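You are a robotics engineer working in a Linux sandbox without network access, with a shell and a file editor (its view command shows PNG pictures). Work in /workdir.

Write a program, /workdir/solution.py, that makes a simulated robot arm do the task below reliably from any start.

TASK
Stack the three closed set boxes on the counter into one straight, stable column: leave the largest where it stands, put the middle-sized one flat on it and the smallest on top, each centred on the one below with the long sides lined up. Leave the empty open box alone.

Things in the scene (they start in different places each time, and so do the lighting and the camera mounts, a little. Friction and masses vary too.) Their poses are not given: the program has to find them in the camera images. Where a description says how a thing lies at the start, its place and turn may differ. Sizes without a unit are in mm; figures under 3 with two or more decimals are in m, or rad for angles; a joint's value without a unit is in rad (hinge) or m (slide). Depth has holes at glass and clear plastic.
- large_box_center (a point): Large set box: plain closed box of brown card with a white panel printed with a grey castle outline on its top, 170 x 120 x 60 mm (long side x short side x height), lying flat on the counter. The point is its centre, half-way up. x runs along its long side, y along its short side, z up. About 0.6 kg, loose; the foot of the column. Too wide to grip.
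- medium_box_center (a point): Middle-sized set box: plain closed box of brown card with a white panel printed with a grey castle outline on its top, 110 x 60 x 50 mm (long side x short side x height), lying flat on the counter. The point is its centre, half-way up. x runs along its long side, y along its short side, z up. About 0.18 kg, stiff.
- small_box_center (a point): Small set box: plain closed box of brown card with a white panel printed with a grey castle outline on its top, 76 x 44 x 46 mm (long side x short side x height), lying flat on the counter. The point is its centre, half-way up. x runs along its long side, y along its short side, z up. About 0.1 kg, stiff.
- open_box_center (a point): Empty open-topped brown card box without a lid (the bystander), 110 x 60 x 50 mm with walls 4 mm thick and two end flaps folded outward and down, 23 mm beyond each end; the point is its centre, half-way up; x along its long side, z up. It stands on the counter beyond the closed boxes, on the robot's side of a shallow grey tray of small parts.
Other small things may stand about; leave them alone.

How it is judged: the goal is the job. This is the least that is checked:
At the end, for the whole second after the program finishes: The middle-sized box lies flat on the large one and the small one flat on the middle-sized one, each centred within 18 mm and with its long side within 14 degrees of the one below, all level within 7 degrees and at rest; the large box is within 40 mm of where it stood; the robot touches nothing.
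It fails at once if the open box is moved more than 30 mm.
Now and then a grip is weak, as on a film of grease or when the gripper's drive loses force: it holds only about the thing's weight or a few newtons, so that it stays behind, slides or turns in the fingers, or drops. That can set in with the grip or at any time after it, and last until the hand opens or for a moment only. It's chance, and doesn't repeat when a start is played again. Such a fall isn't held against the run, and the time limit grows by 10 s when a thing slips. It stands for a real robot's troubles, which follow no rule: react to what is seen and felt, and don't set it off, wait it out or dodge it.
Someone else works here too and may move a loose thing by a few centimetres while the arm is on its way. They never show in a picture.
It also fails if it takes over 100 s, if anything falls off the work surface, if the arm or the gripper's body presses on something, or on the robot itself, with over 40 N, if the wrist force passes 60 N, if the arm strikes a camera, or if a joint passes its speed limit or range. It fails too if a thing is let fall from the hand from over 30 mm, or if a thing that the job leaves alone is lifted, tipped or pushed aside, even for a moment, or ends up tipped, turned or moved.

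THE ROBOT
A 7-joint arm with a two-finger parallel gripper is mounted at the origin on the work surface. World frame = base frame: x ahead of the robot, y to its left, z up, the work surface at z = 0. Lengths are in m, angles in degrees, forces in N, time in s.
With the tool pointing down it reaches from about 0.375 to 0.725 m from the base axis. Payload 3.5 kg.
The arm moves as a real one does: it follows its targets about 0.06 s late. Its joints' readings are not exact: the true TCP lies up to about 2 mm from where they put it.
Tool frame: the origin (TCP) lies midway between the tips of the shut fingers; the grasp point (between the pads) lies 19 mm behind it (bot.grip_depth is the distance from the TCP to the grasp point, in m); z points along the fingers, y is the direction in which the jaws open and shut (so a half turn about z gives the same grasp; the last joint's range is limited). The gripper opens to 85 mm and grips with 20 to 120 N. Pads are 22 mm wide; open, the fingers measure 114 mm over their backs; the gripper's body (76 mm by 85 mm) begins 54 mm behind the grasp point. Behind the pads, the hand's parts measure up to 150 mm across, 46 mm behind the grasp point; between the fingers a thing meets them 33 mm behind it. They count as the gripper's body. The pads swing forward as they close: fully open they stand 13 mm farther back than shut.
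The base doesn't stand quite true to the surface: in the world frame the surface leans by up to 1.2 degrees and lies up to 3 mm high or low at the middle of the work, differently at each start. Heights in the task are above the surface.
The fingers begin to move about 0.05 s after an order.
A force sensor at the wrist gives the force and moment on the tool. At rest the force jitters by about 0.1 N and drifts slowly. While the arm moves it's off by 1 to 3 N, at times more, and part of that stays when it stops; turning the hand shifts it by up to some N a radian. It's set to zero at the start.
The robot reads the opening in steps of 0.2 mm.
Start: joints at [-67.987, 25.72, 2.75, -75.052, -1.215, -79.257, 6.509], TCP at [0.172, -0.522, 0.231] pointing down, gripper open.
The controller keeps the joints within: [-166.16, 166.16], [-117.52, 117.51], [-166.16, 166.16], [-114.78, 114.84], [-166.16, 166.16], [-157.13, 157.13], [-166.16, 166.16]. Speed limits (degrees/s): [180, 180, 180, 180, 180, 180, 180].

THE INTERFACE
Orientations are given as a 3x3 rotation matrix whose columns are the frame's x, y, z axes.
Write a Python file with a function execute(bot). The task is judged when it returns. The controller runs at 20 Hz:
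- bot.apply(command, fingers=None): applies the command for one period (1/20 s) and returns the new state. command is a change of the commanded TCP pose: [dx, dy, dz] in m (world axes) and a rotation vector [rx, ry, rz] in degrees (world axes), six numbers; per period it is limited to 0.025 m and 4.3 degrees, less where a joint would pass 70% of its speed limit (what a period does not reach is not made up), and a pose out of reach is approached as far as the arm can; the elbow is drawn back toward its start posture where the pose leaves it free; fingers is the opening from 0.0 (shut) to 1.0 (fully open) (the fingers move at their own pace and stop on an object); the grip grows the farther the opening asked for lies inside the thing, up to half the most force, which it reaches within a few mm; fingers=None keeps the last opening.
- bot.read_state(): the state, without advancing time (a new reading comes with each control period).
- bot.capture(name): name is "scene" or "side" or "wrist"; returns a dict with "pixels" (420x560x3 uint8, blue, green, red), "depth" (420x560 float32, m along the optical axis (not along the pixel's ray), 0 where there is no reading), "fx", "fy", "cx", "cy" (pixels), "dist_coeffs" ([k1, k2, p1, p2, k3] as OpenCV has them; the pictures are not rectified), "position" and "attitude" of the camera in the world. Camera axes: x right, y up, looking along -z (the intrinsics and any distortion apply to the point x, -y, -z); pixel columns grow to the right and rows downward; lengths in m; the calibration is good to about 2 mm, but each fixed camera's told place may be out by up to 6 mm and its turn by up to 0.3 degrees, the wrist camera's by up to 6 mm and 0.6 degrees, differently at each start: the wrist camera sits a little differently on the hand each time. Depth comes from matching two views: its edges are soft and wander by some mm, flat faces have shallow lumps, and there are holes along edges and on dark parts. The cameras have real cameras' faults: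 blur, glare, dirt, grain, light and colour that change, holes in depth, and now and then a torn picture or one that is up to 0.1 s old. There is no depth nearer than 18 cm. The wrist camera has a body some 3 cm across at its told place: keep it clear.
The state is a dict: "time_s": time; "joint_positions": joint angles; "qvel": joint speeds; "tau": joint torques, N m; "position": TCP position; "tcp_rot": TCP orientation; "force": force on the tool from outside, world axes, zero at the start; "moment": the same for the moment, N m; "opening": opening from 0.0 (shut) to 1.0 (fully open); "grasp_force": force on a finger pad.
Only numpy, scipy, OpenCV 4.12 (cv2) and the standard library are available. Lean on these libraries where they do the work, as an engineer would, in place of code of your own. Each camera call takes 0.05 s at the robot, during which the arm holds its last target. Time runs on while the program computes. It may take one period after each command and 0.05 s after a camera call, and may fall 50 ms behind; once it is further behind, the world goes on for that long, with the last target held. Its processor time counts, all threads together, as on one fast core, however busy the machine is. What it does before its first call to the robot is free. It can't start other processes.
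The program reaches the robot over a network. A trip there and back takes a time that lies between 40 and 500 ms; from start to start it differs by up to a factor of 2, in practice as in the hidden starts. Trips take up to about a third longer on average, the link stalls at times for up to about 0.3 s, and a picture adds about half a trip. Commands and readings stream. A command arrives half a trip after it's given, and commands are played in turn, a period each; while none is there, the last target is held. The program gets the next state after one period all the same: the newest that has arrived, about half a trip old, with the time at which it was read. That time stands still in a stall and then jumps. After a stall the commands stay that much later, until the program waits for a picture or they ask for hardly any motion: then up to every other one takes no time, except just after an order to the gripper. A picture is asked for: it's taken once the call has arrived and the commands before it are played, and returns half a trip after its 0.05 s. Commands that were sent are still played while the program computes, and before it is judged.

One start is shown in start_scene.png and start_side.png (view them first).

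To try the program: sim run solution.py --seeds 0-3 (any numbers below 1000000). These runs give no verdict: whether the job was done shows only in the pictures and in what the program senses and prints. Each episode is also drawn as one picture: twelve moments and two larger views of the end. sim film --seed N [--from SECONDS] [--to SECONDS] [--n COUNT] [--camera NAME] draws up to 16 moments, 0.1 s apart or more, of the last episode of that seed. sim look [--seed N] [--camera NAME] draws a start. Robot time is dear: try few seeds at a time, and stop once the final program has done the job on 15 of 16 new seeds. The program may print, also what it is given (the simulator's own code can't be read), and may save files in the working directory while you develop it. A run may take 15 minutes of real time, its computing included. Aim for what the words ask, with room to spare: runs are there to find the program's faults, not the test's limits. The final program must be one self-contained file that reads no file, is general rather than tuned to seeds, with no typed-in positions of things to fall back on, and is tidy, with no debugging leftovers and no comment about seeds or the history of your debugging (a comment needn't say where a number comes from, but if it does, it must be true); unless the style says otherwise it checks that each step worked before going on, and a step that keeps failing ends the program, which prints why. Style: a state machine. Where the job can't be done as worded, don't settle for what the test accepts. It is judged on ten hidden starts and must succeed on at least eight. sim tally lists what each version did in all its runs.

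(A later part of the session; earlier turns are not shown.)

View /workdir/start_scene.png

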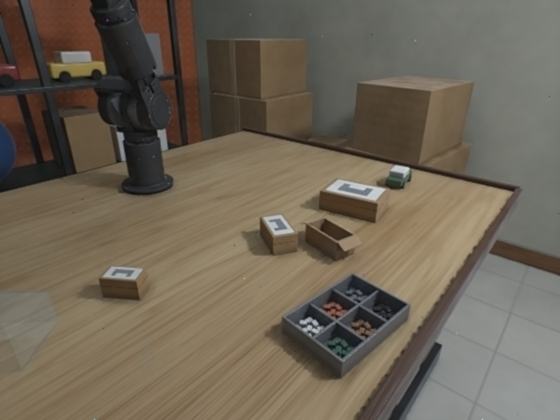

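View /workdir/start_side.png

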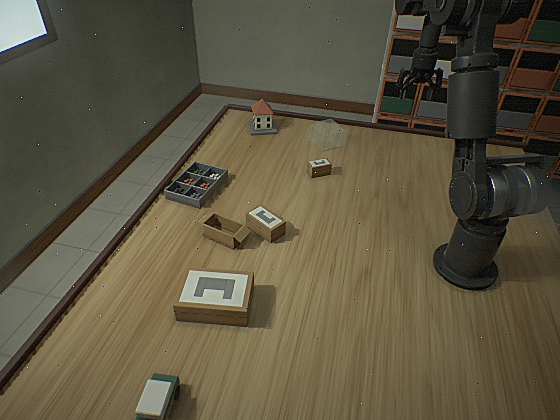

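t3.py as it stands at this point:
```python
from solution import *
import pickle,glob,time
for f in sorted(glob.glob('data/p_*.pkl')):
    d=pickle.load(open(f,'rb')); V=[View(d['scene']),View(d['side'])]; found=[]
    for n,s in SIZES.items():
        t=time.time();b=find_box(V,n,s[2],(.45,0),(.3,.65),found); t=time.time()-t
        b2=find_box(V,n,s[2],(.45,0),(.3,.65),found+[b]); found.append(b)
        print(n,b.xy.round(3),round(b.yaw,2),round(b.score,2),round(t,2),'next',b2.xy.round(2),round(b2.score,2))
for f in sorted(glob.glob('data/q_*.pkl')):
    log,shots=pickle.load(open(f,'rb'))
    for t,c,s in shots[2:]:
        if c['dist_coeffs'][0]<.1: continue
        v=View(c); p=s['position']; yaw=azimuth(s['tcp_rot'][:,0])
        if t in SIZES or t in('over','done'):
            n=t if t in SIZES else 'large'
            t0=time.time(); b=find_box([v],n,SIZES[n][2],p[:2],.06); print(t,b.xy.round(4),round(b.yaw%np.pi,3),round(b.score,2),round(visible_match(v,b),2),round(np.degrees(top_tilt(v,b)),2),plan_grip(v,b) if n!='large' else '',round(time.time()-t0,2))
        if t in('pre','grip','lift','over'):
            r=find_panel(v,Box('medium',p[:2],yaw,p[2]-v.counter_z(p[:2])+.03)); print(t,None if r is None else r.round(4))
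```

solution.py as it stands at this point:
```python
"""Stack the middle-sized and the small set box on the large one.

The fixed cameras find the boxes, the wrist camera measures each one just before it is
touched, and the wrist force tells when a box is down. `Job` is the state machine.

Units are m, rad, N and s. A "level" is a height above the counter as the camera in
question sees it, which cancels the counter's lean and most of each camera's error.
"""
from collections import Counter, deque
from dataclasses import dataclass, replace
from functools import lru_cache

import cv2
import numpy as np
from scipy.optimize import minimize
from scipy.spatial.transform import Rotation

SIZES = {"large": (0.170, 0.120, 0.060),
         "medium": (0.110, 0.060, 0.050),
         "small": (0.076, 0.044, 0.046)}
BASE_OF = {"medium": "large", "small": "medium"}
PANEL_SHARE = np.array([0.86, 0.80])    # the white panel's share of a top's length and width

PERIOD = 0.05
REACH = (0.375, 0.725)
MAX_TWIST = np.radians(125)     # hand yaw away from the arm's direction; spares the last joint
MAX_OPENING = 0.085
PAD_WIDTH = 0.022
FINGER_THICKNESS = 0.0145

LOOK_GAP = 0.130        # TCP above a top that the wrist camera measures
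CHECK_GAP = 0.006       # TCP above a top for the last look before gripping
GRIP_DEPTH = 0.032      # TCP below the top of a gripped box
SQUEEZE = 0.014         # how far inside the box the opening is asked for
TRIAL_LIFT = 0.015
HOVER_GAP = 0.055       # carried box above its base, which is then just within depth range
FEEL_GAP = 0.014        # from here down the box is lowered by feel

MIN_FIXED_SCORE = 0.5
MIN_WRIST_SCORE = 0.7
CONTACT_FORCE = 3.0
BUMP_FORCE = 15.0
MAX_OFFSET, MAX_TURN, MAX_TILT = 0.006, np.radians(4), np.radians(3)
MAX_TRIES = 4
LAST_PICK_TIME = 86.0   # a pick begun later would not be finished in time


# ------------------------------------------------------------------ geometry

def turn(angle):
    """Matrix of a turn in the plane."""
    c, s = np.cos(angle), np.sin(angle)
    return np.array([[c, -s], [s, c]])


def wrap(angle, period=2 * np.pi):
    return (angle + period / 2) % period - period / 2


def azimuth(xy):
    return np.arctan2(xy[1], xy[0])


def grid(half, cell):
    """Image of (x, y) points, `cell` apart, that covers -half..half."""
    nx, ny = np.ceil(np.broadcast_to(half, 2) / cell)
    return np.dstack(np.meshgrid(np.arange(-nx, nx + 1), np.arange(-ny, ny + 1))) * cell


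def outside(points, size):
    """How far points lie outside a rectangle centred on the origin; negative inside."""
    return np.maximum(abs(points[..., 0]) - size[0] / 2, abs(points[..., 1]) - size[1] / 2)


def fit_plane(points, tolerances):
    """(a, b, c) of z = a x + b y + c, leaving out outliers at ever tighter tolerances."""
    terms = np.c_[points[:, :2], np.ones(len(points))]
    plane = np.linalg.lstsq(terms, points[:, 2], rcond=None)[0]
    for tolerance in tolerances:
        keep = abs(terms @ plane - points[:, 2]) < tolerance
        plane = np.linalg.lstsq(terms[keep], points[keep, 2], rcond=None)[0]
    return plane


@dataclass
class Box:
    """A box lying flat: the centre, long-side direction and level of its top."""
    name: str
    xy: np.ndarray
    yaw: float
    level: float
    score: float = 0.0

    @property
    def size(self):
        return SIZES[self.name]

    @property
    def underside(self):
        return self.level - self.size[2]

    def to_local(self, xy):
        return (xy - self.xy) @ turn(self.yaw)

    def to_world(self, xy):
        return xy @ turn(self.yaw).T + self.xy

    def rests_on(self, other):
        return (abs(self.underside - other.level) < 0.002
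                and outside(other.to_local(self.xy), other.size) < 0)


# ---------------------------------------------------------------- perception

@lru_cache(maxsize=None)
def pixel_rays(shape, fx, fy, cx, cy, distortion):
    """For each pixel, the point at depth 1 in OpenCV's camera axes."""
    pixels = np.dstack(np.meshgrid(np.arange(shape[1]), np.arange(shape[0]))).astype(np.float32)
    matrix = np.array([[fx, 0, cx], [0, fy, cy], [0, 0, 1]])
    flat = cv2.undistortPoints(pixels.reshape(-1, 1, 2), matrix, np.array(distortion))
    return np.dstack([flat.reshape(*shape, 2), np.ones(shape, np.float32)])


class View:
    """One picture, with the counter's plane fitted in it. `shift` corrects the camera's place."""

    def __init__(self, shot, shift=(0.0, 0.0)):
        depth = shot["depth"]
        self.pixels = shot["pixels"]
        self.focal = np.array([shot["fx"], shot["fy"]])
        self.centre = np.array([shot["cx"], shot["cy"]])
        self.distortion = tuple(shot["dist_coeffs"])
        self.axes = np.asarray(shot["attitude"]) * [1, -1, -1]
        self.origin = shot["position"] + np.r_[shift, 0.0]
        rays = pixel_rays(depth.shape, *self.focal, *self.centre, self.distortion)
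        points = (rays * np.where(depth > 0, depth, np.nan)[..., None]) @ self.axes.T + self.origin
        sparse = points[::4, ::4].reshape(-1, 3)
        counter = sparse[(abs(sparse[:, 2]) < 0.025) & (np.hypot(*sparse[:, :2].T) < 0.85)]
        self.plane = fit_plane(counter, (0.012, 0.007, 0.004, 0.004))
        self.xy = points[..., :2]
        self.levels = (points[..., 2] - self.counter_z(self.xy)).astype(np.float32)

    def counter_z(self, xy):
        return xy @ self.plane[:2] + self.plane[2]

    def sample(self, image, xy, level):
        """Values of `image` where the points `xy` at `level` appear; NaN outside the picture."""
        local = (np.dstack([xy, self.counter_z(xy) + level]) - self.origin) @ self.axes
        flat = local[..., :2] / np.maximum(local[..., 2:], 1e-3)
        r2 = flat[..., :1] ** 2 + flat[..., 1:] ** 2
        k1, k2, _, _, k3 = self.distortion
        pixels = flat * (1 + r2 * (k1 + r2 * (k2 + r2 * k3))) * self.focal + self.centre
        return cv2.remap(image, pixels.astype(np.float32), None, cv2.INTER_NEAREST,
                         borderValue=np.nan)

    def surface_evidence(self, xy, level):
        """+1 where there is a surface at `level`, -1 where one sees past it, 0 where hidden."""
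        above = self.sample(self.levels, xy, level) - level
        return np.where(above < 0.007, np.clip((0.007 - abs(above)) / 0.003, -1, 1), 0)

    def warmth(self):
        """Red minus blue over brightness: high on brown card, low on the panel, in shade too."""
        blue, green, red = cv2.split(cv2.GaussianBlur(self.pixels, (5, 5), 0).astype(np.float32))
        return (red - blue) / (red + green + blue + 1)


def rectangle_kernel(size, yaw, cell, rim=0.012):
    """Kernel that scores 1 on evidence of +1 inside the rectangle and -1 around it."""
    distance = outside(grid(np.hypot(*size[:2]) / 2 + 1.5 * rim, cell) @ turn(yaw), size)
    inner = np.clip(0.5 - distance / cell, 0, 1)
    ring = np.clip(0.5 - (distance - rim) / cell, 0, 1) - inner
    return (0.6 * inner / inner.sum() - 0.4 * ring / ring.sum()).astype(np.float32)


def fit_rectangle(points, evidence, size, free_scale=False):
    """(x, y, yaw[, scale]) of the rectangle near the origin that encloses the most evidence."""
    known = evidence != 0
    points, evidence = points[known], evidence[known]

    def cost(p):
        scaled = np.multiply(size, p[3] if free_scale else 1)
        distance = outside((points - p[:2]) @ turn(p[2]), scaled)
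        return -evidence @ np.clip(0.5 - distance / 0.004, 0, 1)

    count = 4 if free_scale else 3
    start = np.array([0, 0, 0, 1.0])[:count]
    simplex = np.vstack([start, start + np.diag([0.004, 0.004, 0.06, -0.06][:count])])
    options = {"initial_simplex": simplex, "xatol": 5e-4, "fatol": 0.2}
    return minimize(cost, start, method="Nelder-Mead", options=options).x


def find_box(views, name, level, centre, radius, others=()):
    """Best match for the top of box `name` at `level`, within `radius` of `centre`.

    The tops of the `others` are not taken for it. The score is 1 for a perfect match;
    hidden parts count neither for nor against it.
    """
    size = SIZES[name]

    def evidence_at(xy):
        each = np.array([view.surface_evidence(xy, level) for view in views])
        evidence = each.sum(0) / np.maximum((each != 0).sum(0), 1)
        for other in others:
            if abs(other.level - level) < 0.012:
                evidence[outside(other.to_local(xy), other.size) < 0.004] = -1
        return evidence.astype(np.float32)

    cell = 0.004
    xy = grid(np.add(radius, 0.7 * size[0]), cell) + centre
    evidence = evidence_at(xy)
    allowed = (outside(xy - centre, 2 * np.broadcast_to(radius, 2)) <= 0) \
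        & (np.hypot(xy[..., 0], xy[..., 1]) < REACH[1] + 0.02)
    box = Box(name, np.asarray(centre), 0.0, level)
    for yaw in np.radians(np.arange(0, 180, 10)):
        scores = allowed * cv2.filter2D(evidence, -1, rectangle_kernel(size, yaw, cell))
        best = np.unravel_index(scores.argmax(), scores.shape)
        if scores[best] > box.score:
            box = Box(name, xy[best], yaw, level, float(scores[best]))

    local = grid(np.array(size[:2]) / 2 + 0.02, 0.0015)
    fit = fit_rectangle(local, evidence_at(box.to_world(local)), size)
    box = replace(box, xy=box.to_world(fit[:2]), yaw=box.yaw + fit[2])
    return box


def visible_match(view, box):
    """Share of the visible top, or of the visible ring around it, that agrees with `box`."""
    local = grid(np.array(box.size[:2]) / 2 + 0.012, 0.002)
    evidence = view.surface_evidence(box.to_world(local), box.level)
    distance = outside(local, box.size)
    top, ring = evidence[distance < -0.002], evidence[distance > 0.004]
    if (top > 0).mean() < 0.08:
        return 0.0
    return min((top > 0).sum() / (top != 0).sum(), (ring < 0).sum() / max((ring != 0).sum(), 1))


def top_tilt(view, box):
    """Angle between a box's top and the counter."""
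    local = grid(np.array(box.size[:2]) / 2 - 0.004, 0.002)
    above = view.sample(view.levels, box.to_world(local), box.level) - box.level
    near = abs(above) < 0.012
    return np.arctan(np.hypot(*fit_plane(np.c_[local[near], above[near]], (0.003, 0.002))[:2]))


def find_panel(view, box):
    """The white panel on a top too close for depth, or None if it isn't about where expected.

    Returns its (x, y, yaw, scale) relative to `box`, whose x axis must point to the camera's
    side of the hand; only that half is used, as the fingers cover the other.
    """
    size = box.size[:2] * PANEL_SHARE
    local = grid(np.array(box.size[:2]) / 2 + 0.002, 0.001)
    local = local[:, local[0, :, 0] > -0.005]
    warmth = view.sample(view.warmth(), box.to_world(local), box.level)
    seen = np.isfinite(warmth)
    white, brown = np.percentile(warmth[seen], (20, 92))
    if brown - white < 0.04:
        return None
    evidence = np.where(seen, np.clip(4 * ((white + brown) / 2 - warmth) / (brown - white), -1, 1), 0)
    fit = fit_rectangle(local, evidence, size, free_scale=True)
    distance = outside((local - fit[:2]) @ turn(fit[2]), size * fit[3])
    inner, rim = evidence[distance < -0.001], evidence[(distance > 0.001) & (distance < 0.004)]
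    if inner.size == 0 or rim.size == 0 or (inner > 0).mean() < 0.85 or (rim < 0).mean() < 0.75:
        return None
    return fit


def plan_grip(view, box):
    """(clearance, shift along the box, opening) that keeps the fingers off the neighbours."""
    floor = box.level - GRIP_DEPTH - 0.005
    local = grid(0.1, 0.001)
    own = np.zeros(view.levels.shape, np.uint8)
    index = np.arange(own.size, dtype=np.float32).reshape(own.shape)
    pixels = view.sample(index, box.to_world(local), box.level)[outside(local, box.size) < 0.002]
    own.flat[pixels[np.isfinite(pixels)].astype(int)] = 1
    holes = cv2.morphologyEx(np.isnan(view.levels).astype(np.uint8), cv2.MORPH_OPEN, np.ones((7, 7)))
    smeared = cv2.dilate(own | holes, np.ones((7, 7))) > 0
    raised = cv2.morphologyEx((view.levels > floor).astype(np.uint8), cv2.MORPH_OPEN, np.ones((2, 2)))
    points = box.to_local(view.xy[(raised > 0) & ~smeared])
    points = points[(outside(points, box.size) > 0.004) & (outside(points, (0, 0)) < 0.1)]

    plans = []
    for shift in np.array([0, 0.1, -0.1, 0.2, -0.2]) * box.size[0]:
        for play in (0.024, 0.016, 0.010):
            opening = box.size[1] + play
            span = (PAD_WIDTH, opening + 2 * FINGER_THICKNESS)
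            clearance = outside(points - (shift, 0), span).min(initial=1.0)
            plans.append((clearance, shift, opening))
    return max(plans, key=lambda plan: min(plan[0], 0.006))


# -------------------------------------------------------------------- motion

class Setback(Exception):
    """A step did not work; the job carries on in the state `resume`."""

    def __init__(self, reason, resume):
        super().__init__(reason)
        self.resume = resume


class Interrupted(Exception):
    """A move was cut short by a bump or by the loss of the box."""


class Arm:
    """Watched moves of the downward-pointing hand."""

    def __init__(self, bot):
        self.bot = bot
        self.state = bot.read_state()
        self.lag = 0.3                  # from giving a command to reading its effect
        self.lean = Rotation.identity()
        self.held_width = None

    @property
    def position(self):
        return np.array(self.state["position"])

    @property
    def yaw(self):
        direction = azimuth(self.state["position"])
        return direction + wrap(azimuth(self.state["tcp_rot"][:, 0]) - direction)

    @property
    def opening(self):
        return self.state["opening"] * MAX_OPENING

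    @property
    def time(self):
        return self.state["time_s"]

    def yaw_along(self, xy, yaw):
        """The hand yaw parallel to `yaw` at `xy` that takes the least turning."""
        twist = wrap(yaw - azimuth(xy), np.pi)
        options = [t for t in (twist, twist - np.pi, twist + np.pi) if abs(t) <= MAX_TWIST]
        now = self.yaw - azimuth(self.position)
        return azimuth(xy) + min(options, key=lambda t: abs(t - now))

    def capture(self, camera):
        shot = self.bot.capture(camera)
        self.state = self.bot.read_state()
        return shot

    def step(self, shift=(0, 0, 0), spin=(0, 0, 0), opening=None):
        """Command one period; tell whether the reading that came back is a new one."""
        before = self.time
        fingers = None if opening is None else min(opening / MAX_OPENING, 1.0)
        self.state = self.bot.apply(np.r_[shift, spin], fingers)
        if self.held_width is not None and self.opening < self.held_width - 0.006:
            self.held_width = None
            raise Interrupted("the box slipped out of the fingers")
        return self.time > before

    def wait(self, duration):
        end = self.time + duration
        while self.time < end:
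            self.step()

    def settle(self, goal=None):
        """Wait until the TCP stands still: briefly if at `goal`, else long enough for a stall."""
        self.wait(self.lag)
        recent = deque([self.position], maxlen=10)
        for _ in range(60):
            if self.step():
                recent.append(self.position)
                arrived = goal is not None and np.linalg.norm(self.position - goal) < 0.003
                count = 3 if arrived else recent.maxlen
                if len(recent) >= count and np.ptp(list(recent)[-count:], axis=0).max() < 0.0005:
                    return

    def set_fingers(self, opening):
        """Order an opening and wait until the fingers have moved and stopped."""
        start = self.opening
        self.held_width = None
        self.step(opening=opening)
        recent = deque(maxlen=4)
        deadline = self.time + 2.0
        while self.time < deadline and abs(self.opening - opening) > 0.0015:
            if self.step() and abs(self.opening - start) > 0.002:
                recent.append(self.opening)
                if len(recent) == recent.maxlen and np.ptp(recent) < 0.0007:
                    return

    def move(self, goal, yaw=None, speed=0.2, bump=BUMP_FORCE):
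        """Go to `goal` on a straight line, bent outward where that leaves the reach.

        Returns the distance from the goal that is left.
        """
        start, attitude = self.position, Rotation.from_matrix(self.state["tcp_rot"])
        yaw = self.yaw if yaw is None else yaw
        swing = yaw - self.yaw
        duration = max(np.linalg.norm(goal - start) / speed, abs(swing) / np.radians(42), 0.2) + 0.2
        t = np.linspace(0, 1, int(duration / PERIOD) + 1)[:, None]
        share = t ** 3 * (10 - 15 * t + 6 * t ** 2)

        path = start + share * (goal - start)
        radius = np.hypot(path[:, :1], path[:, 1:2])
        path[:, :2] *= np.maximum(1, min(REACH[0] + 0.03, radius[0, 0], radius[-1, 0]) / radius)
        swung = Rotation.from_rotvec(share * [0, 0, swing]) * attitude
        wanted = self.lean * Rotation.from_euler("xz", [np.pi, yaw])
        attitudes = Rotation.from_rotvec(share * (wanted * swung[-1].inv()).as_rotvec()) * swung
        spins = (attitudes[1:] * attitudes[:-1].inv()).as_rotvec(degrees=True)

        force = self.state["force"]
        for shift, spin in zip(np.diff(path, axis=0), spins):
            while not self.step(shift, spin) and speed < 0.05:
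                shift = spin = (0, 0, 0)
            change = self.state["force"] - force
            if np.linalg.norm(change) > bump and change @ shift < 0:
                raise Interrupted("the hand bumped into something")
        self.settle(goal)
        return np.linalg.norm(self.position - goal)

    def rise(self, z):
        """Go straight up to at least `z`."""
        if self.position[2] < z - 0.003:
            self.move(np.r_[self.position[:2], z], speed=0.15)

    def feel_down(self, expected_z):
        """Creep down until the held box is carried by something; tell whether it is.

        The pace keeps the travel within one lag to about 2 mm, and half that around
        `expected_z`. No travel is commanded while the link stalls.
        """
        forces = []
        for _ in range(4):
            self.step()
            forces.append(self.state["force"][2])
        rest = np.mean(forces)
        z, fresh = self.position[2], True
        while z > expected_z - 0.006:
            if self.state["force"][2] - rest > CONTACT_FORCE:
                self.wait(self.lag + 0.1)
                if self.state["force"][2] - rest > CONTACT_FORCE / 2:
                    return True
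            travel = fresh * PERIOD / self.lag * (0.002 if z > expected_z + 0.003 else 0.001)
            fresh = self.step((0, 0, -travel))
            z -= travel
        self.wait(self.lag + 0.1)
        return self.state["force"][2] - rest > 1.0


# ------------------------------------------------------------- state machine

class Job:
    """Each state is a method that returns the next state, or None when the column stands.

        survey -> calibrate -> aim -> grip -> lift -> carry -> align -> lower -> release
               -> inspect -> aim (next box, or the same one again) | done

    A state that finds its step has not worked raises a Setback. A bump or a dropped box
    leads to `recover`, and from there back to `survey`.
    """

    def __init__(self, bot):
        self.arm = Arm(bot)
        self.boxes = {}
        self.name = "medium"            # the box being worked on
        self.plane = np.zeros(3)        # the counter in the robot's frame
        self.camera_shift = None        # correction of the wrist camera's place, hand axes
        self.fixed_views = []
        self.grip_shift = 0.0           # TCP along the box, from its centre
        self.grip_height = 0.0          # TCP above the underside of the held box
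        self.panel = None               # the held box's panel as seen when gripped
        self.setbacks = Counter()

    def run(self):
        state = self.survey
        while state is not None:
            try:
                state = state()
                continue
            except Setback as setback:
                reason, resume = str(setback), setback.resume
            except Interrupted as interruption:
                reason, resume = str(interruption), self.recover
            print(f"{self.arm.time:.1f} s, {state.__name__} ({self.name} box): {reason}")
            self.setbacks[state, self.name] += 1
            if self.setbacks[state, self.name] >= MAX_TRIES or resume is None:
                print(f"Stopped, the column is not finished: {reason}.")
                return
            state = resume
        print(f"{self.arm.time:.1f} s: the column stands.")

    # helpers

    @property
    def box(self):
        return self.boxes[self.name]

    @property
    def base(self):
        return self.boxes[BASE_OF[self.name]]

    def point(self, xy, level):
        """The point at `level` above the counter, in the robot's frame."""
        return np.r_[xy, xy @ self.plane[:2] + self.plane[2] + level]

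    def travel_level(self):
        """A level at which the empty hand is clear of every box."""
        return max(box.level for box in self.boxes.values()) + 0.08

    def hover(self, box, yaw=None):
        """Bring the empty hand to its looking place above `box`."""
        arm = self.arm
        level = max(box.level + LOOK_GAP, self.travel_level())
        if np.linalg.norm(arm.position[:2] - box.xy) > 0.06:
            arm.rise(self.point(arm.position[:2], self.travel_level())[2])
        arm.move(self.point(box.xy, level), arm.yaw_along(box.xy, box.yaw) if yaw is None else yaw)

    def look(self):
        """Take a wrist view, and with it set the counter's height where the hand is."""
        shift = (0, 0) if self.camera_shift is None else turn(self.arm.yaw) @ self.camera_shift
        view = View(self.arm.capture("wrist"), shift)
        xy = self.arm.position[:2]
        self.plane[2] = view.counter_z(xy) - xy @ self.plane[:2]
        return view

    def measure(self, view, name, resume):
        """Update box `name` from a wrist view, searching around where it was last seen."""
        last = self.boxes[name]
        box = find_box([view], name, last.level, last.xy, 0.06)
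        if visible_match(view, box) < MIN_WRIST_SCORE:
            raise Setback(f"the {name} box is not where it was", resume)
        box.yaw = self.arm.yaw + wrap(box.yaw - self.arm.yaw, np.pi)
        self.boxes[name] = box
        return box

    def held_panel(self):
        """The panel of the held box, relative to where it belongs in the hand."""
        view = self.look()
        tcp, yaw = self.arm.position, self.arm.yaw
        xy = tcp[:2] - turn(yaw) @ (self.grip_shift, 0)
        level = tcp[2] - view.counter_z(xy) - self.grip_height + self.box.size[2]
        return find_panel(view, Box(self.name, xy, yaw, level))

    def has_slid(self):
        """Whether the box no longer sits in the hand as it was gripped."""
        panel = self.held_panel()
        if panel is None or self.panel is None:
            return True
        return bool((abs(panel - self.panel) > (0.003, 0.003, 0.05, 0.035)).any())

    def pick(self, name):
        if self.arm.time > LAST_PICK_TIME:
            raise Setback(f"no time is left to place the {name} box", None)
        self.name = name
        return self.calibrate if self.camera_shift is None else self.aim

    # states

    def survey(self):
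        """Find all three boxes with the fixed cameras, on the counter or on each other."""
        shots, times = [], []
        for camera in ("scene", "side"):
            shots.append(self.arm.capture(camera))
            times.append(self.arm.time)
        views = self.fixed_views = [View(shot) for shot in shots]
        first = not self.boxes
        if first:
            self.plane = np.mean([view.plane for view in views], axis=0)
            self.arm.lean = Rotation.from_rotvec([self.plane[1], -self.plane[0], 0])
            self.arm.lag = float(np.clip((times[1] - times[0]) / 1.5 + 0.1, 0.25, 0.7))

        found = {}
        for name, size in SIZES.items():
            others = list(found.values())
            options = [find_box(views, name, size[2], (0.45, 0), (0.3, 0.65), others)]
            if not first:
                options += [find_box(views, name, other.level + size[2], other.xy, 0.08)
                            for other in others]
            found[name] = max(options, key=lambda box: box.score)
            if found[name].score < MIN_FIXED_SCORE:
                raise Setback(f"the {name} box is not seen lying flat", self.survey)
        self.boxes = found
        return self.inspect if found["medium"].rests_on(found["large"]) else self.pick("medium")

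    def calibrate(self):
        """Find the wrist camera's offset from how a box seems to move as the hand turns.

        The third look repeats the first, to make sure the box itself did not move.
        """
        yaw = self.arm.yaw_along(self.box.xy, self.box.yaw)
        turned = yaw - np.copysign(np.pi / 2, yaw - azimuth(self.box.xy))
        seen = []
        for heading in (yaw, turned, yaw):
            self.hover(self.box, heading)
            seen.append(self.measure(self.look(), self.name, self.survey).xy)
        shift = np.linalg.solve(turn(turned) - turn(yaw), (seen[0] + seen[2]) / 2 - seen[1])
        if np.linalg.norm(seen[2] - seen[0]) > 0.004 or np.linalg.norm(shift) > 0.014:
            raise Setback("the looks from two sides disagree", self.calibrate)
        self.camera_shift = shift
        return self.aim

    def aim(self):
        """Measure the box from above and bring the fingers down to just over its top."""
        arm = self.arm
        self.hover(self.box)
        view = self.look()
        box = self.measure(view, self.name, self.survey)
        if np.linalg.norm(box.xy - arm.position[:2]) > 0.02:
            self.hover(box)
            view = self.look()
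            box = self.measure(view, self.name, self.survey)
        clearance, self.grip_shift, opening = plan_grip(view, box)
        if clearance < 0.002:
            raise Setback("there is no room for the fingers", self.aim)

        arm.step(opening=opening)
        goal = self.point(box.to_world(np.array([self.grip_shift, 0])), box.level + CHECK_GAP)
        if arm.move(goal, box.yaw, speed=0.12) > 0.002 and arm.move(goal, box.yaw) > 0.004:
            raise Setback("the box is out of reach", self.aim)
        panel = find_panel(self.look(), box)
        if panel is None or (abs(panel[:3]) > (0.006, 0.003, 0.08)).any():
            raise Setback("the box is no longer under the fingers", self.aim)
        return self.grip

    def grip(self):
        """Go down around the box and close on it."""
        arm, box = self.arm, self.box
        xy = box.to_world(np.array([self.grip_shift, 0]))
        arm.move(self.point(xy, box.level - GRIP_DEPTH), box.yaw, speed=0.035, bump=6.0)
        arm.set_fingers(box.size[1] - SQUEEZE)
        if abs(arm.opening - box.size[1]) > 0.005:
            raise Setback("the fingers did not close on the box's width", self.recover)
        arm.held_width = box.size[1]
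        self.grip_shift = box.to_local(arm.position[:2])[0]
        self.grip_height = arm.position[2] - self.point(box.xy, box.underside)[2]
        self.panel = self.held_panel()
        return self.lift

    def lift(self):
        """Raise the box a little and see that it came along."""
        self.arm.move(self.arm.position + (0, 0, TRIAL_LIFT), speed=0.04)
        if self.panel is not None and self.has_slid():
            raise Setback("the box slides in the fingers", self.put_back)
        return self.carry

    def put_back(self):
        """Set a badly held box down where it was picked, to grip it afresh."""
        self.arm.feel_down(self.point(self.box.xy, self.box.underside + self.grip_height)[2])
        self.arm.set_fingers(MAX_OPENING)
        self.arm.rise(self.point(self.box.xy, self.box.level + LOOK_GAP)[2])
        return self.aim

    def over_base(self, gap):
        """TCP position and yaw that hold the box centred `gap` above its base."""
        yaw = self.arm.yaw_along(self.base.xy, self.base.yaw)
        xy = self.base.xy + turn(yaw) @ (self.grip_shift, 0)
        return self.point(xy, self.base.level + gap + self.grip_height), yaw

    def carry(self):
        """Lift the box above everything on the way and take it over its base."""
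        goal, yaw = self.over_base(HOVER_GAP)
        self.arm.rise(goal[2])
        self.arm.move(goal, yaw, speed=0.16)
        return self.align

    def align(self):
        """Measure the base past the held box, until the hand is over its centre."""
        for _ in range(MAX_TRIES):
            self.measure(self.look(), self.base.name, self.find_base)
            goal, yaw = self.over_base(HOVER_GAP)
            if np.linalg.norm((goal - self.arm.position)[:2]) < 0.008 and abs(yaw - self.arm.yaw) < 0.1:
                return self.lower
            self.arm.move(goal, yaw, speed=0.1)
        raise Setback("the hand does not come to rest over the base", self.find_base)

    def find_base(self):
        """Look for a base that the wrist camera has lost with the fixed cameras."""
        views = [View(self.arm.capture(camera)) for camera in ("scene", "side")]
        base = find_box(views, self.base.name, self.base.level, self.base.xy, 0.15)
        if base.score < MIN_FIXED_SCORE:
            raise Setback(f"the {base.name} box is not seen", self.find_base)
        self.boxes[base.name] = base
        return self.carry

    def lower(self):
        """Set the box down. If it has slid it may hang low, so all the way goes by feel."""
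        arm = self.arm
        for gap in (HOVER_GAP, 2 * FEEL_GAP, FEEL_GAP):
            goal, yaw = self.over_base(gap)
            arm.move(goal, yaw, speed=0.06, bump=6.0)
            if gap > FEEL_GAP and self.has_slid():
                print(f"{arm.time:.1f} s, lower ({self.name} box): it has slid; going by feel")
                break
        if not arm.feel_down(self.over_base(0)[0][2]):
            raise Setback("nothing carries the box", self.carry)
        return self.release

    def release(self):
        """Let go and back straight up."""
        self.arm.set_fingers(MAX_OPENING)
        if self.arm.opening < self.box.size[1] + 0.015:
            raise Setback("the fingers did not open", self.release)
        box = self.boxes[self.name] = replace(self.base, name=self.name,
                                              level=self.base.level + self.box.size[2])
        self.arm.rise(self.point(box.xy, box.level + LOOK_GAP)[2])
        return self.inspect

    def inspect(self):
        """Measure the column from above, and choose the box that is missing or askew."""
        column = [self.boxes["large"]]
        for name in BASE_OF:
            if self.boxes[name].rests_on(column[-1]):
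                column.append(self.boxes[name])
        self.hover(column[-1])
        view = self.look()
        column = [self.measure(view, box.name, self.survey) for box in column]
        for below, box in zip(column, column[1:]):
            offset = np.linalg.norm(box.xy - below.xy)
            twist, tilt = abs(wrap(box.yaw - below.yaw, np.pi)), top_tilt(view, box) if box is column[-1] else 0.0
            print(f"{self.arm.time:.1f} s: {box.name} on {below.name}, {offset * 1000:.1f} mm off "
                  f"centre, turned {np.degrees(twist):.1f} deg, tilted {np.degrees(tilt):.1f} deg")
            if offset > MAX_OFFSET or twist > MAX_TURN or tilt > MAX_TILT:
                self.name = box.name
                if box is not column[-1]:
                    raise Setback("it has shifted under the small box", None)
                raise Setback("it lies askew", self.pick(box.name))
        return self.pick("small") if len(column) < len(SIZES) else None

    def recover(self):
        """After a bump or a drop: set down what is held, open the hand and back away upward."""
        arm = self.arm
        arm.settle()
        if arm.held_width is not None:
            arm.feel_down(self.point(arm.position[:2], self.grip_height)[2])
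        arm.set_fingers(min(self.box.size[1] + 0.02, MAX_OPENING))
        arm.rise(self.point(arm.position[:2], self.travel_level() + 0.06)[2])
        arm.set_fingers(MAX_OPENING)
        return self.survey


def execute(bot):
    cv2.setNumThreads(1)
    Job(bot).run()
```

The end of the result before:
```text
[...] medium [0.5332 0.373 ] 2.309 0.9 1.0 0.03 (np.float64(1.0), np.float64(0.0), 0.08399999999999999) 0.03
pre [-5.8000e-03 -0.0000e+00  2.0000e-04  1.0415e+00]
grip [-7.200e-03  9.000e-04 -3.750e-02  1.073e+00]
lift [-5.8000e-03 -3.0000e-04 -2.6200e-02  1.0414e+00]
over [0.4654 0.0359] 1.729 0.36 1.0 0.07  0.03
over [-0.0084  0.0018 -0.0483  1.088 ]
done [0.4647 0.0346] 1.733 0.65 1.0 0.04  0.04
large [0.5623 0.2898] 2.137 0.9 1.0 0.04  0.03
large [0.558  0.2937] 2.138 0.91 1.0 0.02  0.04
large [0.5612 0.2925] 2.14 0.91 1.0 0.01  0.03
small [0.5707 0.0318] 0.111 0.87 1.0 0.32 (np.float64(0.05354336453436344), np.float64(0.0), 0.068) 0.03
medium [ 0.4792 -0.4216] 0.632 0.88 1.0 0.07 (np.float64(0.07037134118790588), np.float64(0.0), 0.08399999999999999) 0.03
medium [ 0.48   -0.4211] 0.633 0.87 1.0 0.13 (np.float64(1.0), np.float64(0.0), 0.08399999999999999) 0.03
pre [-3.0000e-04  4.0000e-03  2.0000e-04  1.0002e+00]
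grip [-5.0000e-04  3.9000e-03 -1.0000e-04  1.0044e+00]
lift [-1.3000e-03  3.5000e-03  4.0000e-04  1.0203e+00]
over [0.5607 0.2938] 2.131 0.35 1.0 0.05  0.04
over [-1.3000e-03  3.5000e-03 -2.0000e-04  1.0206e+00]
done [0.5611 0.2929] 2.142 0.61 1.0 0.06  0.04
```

```bash
cd /workdir; cat > t4.py <<'E'
from solution import *
import pickle,glob,time
rows=[]
for f in sorted(glob.glob('data/q_*.pkl')):
    log,shots=pickle.load(open(f,'rb')); r=[];r2=[]
    for t,c,s in shots[2:]:
        if c['dist_coeffs'][0]<.1 or t not in('pre','grip','lift','over'): continue
        v=View(c); w=v.warmth(); r.append(cv2.applyColorMap((np.clip((w+.1)/.3,0,1)*255).astype(np.uint8),cv2.COLORMAP_TURBO)); r2.append(cv2.cvtColor(c['pixels'][...,0],cv2.COLOR_GRAY2BGR))
    rows+=[np.hstack(r),np.hstack(r2)]
cv2.imwrite('v0.png',np.vstack(rows))
E
python t4.py
```

View /workdir/v0.png

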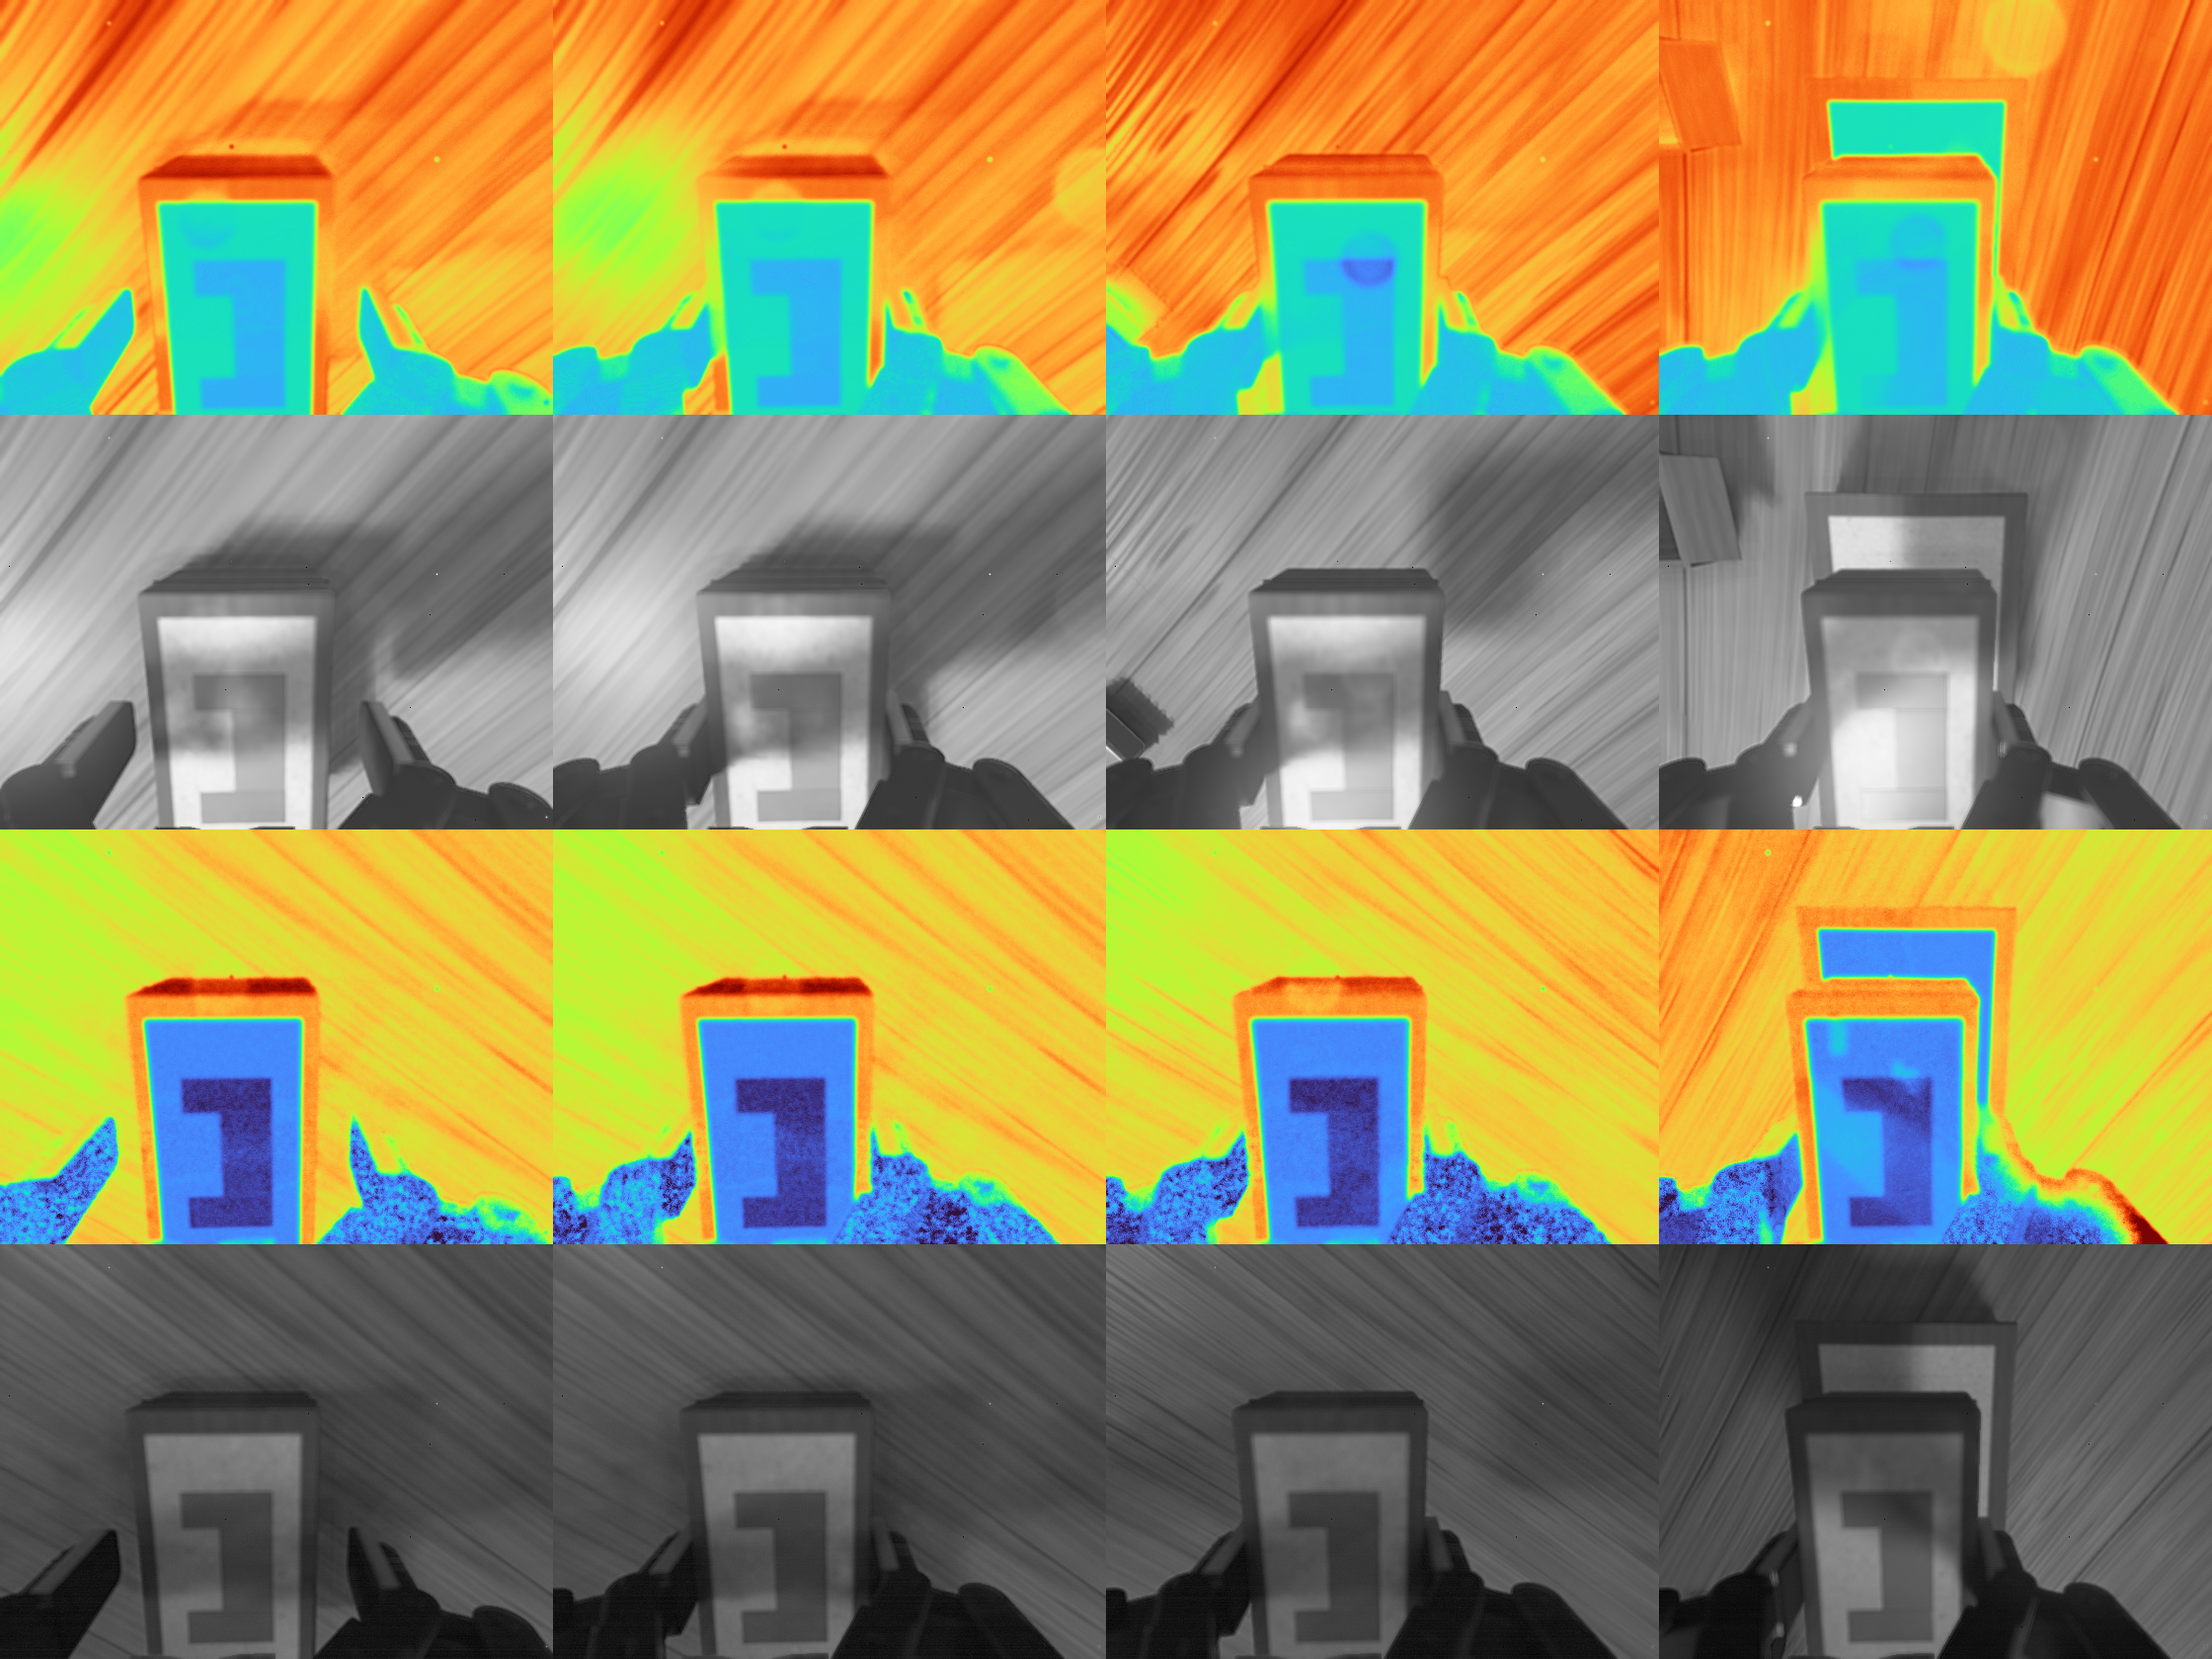

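```bash
cd /workdir; python - <<'E'
import re
s=open('solution.py').read()
a=s.index('def find_panel'); b=s.index('def plan_grip')
s=s[:a]+'''def find_panel(view, box):
    """Locate the white panel by colour on a top that is too close for depth.

    Returns the errors of its (end, middle line, width) against `box`, or None if its edges
    are not within a few mm of where they belong. The box's x axis must point to the
    camera's side of the hand: the fingers cover the other half.
    """
    cell = 0.00025
    half = box.size[:2] * PANEL_SHARE / 2
    warmth = view.warmth()

    def edge(axis, sign, across, reach):
        offsets = np.arange(-reach, reach, cell)
        lines = np.meshgrid(sign * (half[axis] + offsets), np.linspace(*across, 30))
        local = np.dstack(lines if axis == 0 else lines[::-1])
        profile = view.sample(warmth, box.to_world(local), box.level).mean(0)
        rise = np.nan_to_num(profile[8:] - profile[:-8])
        if rise.max() < 0.035:
            return np.nan
        return np.average(offsets[4:-4], weights=np.maximum(rise - rise.max() / 2, 0))

    end = edge(0, 1, (-0.6 * half[1], 0.6 * half[1]), 0.008)
    left, right = (edge(1, sign, (0.25 * half[0], 0.7 * half[0]), 0.0055) for sign in (1, -1))
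    errors = np.array([end, (left - right) / 2, left + right])
    return errors if np.isfinite(errors).all() else None


'''+s[b:]
a=s.index('def fit_rectangle'); b=s.index('def find_box')
s=s[:a]+'''def fit_rectangle(points, evidence, size):
    """(x, y, yaw) of the rectangle near the origin that encloses the most evidence."""
    known = evidence != 0
    points, evidence = points[known], evidence[known]

    def cost(pose):
        distance = outside((points - pose[:2]) @ turn(pose[2]), size)
        return -evidence @ np.clip(0.5 - distance / 0.004, 0, 1)

    simplex = np.vstack([np.zeros(3), np.diag([0.004, 0.004, 0.06])])
    options = {"initial_simplex": simplex, "xatol": 3e-4, "fatol": 0.2}
    return minimize(cost, np.zeros(3), method="Nelder-Mead", options=options).x


'''+s[b:]
s=s.replace("(abs(panel - self.panel) > (0.003, 0.003, 0.05, 0.035)).any()","(abs(panel - self.panel) > (0.002, 0.002, 0.0013)).any()")
s=s.replace("(abs(panel[:3]) > (0.006, 0.003, 0.08)).any()","(abs(panel[:2]) > (0.006, 0.003)).any()")
open('solution.py','w').write(s)
E
sed -i "s/r=find_panel(v,Box('medium',p\[:2\],/r=find_panel(v,Box('medium',p[:2]+turn(yaw)@((-.003,0) if f==sorted(glob.glob('data\/q_*.pkl'))[0] else (0,.004)),/" t3.py; python t3.py | grep -E '^(pre|grip|lift|over)'
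cat > devtail.py <<'E'


# ---- development logging
import pickle as _pk, time as _tm
_execute=execute
def _wrap(name):
    f=getattr(Job,name)
    def g(self):
        _L['tag']=name; _L['trace'].append(f"{name}@{self.arm.time:.1f}"); return f(self)
    g.__name__=name; setattr(Job,name,g)
_L={'shots':[],'log':[],'trace':[],'tag':'','panel':[]}
for _n in "survey calibrate aim grip lift put_back carry align find_base lower release inspect recover".split():
    if hasattr(Job,_n): _wrap(_n)
_fp=find_panel
def find_panel(v,b):
    r=_fp(v,b); _L['panel'].append(_L['tag'][:2]+':'+('None' if r is None else ','.join('%.1f'%x for x in r*1e3))); return r
_pg=plan_grip
def plan_grip(*a):
    r=_pg(*a); _L['panel'].append('PLAN '+','.join('%.0f'%(x*1e3) for x in r)); return r
class _Bot:
    def __init__(s,b): s.b=b; s.grip_depth=b.grip_depth
    def read_state(s): return s.b.read_state()
    def apply(s,c,f=None):
        r=s.b.apply(c,f); _L['log'].append((_L['tag'],c,f,r)); return r
    def capture(s,n):
        c=s.b.capture(n); _L['shots'].append((_L['tag'],n,c,s.b.read_state())); return c
def execute(bot):
    cv2.setNumThreads(1); j=Job(_Bot(bot))
    try: j.run()
    finally:
        fn='data/r_%d.pkl'%(_tm.time()*1000)
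        print(fn,'lag %.2f'%j.arm.lag,'shift',j.camera_shift); print(' '.join(_L['trace'])); print(' '.join(_L['panel']))
        _pk.dump(_L,open(fn,'wb'))
E
cat solution.py devtail.py > dev.py; sim run dev.py --seeds 3-6
```

```text
pre [-0.0009 -0.0002  0.0009]
grip [-0.0008 -0.0015  0.0004]
lift [-0.0007 -0.0015  0.0005]
over [0.4654 0.0359] 1.729 0.36 1.0 0.09  0.04
over [-0.0012 -0.0013  0.0008]
pre [-0.0002 -0.0001  0.0005]
grip [-0.0002 -0.0003  0.0004]
lift [ 0.0001 -0.0004  0.0005]
over [0.5607 0.2938] 2.131 0.35 1.0 0.04  0.05
over [-0.0001 -0.0003  0.0006]
seed 3: ran (61.48 s, 0.52 s of it while the program computed)
  peaks (forces smoothed over 0.04 s; joint_speed as a share of its limit): {'wrist_N': 10.86, 'joint_speed': 0.39}; upsets: ['medium_box was moved 25 mm at 2.9 s']
  printed:
    35.9 s: medium on large, 0.9 mm off centre, turned 0.3 deg, tilted 0.1 deg
    60.0 s: medium on large, 0.5 mm off centre, turned 0.6 deg, tilted 0.0 deg
    60.0 s: small on medium, 1.4 mm off centre, turned 0.1 deg, tilted 0.2 deg
    60.0 s: the column stands.
    data/r_1799215358759.pkl lag 0.34 shift [-0.00165486 -0.00025601]
    survey@0.0 calibrate@0.6 aim@11.7 grip@14.9 lift@17.9 carry@19.3 align@24.7 lower@25.0 release@32.5 inspect@34.7 aim@35.9 grip@40.4 lift@43.1 carry@44.5 align@48.6 lower@48.9 release@56.4 inspect@58.8
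    PLAN 1000,0,84 ai:0.7,-0.5,1.1 gr:0.8,-0.6,1.0 li:0.9,-0.5,0.9 lo:1.3,-0.5,1.0 lo:1.2,-0.5,1.0 PLAN 50,0,68 ai:0.6,-0.5,1.4 gr:0.7,-0.3,1.1 li:0.8,-0.3,1.1 lo:1.3,-0.4,1.3 lo:1.3,-0.4,1.3
seed 4: ran (53.65 s, 0.51 s of it while the program computed)
  peaks (forces smoothed over 0.04 s; joint_speed as a share of its limit): {'wrist_N': 13.83, 'joint_speed': 0.49}
  printed:
    31.4 s: medium on large, 0.1 mm off centre, turned 0.2 deg, tilted 0.1 deg
    52.2 s: medium on large, 0.7 mm off centre, turned 0.3 deg, tilted 0.0 deg
    52.2 s: small on medium, 1.0 mm off centre, turned 0.3 deg, tilted 0.3 deg
    52.2 s: the column stands.
    data/r_1799215350631.pkl lag 0.25 shift [-0.00228332 -0.00012215]
    survey@0.0 calibrate@0.4 aim@11.8 grip@14.7 lift@17.2 carry@18.4 align@22.0 lower@22.2 release@28.4 inspect@30.4 aim@31.4 grip@35.6 lift@38.1 carry@39.3 align@42.7 lower@43.0 release@49.1 inspect@51.2
    PLAN 1000,0,84 ai:0.1,0.2,1.3 gr:0.5,-0.8,1.1 li:0.4,-0.8,1.1 lo:0.7,-0.6,1.3 lo:0.8,-0.7,1.2 PLAN 52,0,68 ai:1.8,-0.1,1.5 gr:2.5,-0.9,1.3 li:2.2,-0.9,1.2 lo:1.2,-0.8,1.6 lo:1.2,-0.8,1.5
seed 5: ran (73.75 s, 0.51 s of it while the program computed)
  peaks (forces smoothed over 0.04 s; joint_speed as a share of its limit): {'wrist_N': 13.59, 'joint_speed': 0.42}
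  printed:
    19.3 s, lift (medium box): the box slides in the fingers
    45.0 s: medium on large, 2.3 mm off centre, turned 1.0 deg, tilted 0.1 deg
    72.2 s: medium on large, 2.7 mm off centre, turned 0.6 deg, tilted 0.0 deg
    72.2 s: small on medium, 0.7 mm off centre, turned 0.4 deg, tilted 0.2 deg
    72.2 s: the column stands.
    data/r_1799215387814.pkl lag 0.37 shift [-0.00588829  0.00234341]
    survey@0.0 calibrate@0.5 aim@12.2 grip@15.4 lift@18.0 put_back@19.3 aim@22.8 grip@25.9 lift@28.5 carry@29.8 align@33.7 lower@33.9 release@41.7 inspect@43.8 aim@45.0 grip@50.9 lift@53.4 carry@55.0 align@60.7 lower@61.0 release@68.8 inspect@71.1
    PLAN 49,0,84 ai:-1.2,0.1,0.9 gr:-1.5,0.2,1.0 li:1.6,-1.3,-4.9 PLAN 48,0,84 ai:-1.2,0.2,0.9 gr:-1.4,0.3,0.8 li:-1.4,0.2,0.8 lo:-1.4,0.2,1.0 lo:-1.3,0.1,1.0 PLAN 1000,0,68 ai:-1.2,0.4,1.1 gr:-1.4,-0.0,1.1 li:-1.2,-0.1,1.0 lo:-0.9,0.3,1.2 lo:-0.8,0.2,1.1
seed 6: ran (61.36 s, 0.45 s of it while the program computed)
  peaks (forces smoothed over 0.04 s; joint_speed as a share of its limit): {'wrist_N': 10.96, 'joint_speed': 0.45}
  printed:
    34.1 s: medium on large, 0.5 mm off centre, turned 0.3 deg, tilted 0.1 deg
    59.9 s: medium on large, 1.2 mm off centre, turned 0.1 deg, tilted 0.0 deg
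    59.9 s: small on medium, 0.9 mm off centre, turned 0.9 deg, tilted 0.1 deg
    59.9 s: the column stands.
    data/r_1799215363953.pkl lag 0.26 shift [-0.00144835  0.00200301]
    survey@0.0 calibrate@0.4 aim@11.0 grip@14.1 lift@16.8 carry@18.0 align@22.5 lower@24.8 release@31.0 inspect@33.1 aim@34.1 grip@40.1 lift@42.8 carry@44.1 align@49.8 lower@50.3 release@56.6 inspect@58.8
    PLAN 60,0,84 ai:-0.5,-0.5,1.1 gr:-0.8,-0.1,0.8 li:-0.8,-0.2,0.8 lo:-0.8,-0.6,1.0 lo:-0.8,-0.6,1.0 PLAN 1000,0,68 ai:-0.5,-0.3,1.4 gr:-0.0,-0.6,1.2 li:-0.1,-0.6,1.1 lo:0.1,-0.5,1.2 lo:-0.0,-0.6,1.4
seed 3 drawn, picture: /workdir/pics/film_12_3.png
seed 4 drawn, picture: /workdir/pics/film_12_4.png
seed 5 drawn, picture: /workdir/pics/film_12_5.png
seed 6 drawn, picture: /workdir/pics/film_12_6.png
4 run
```

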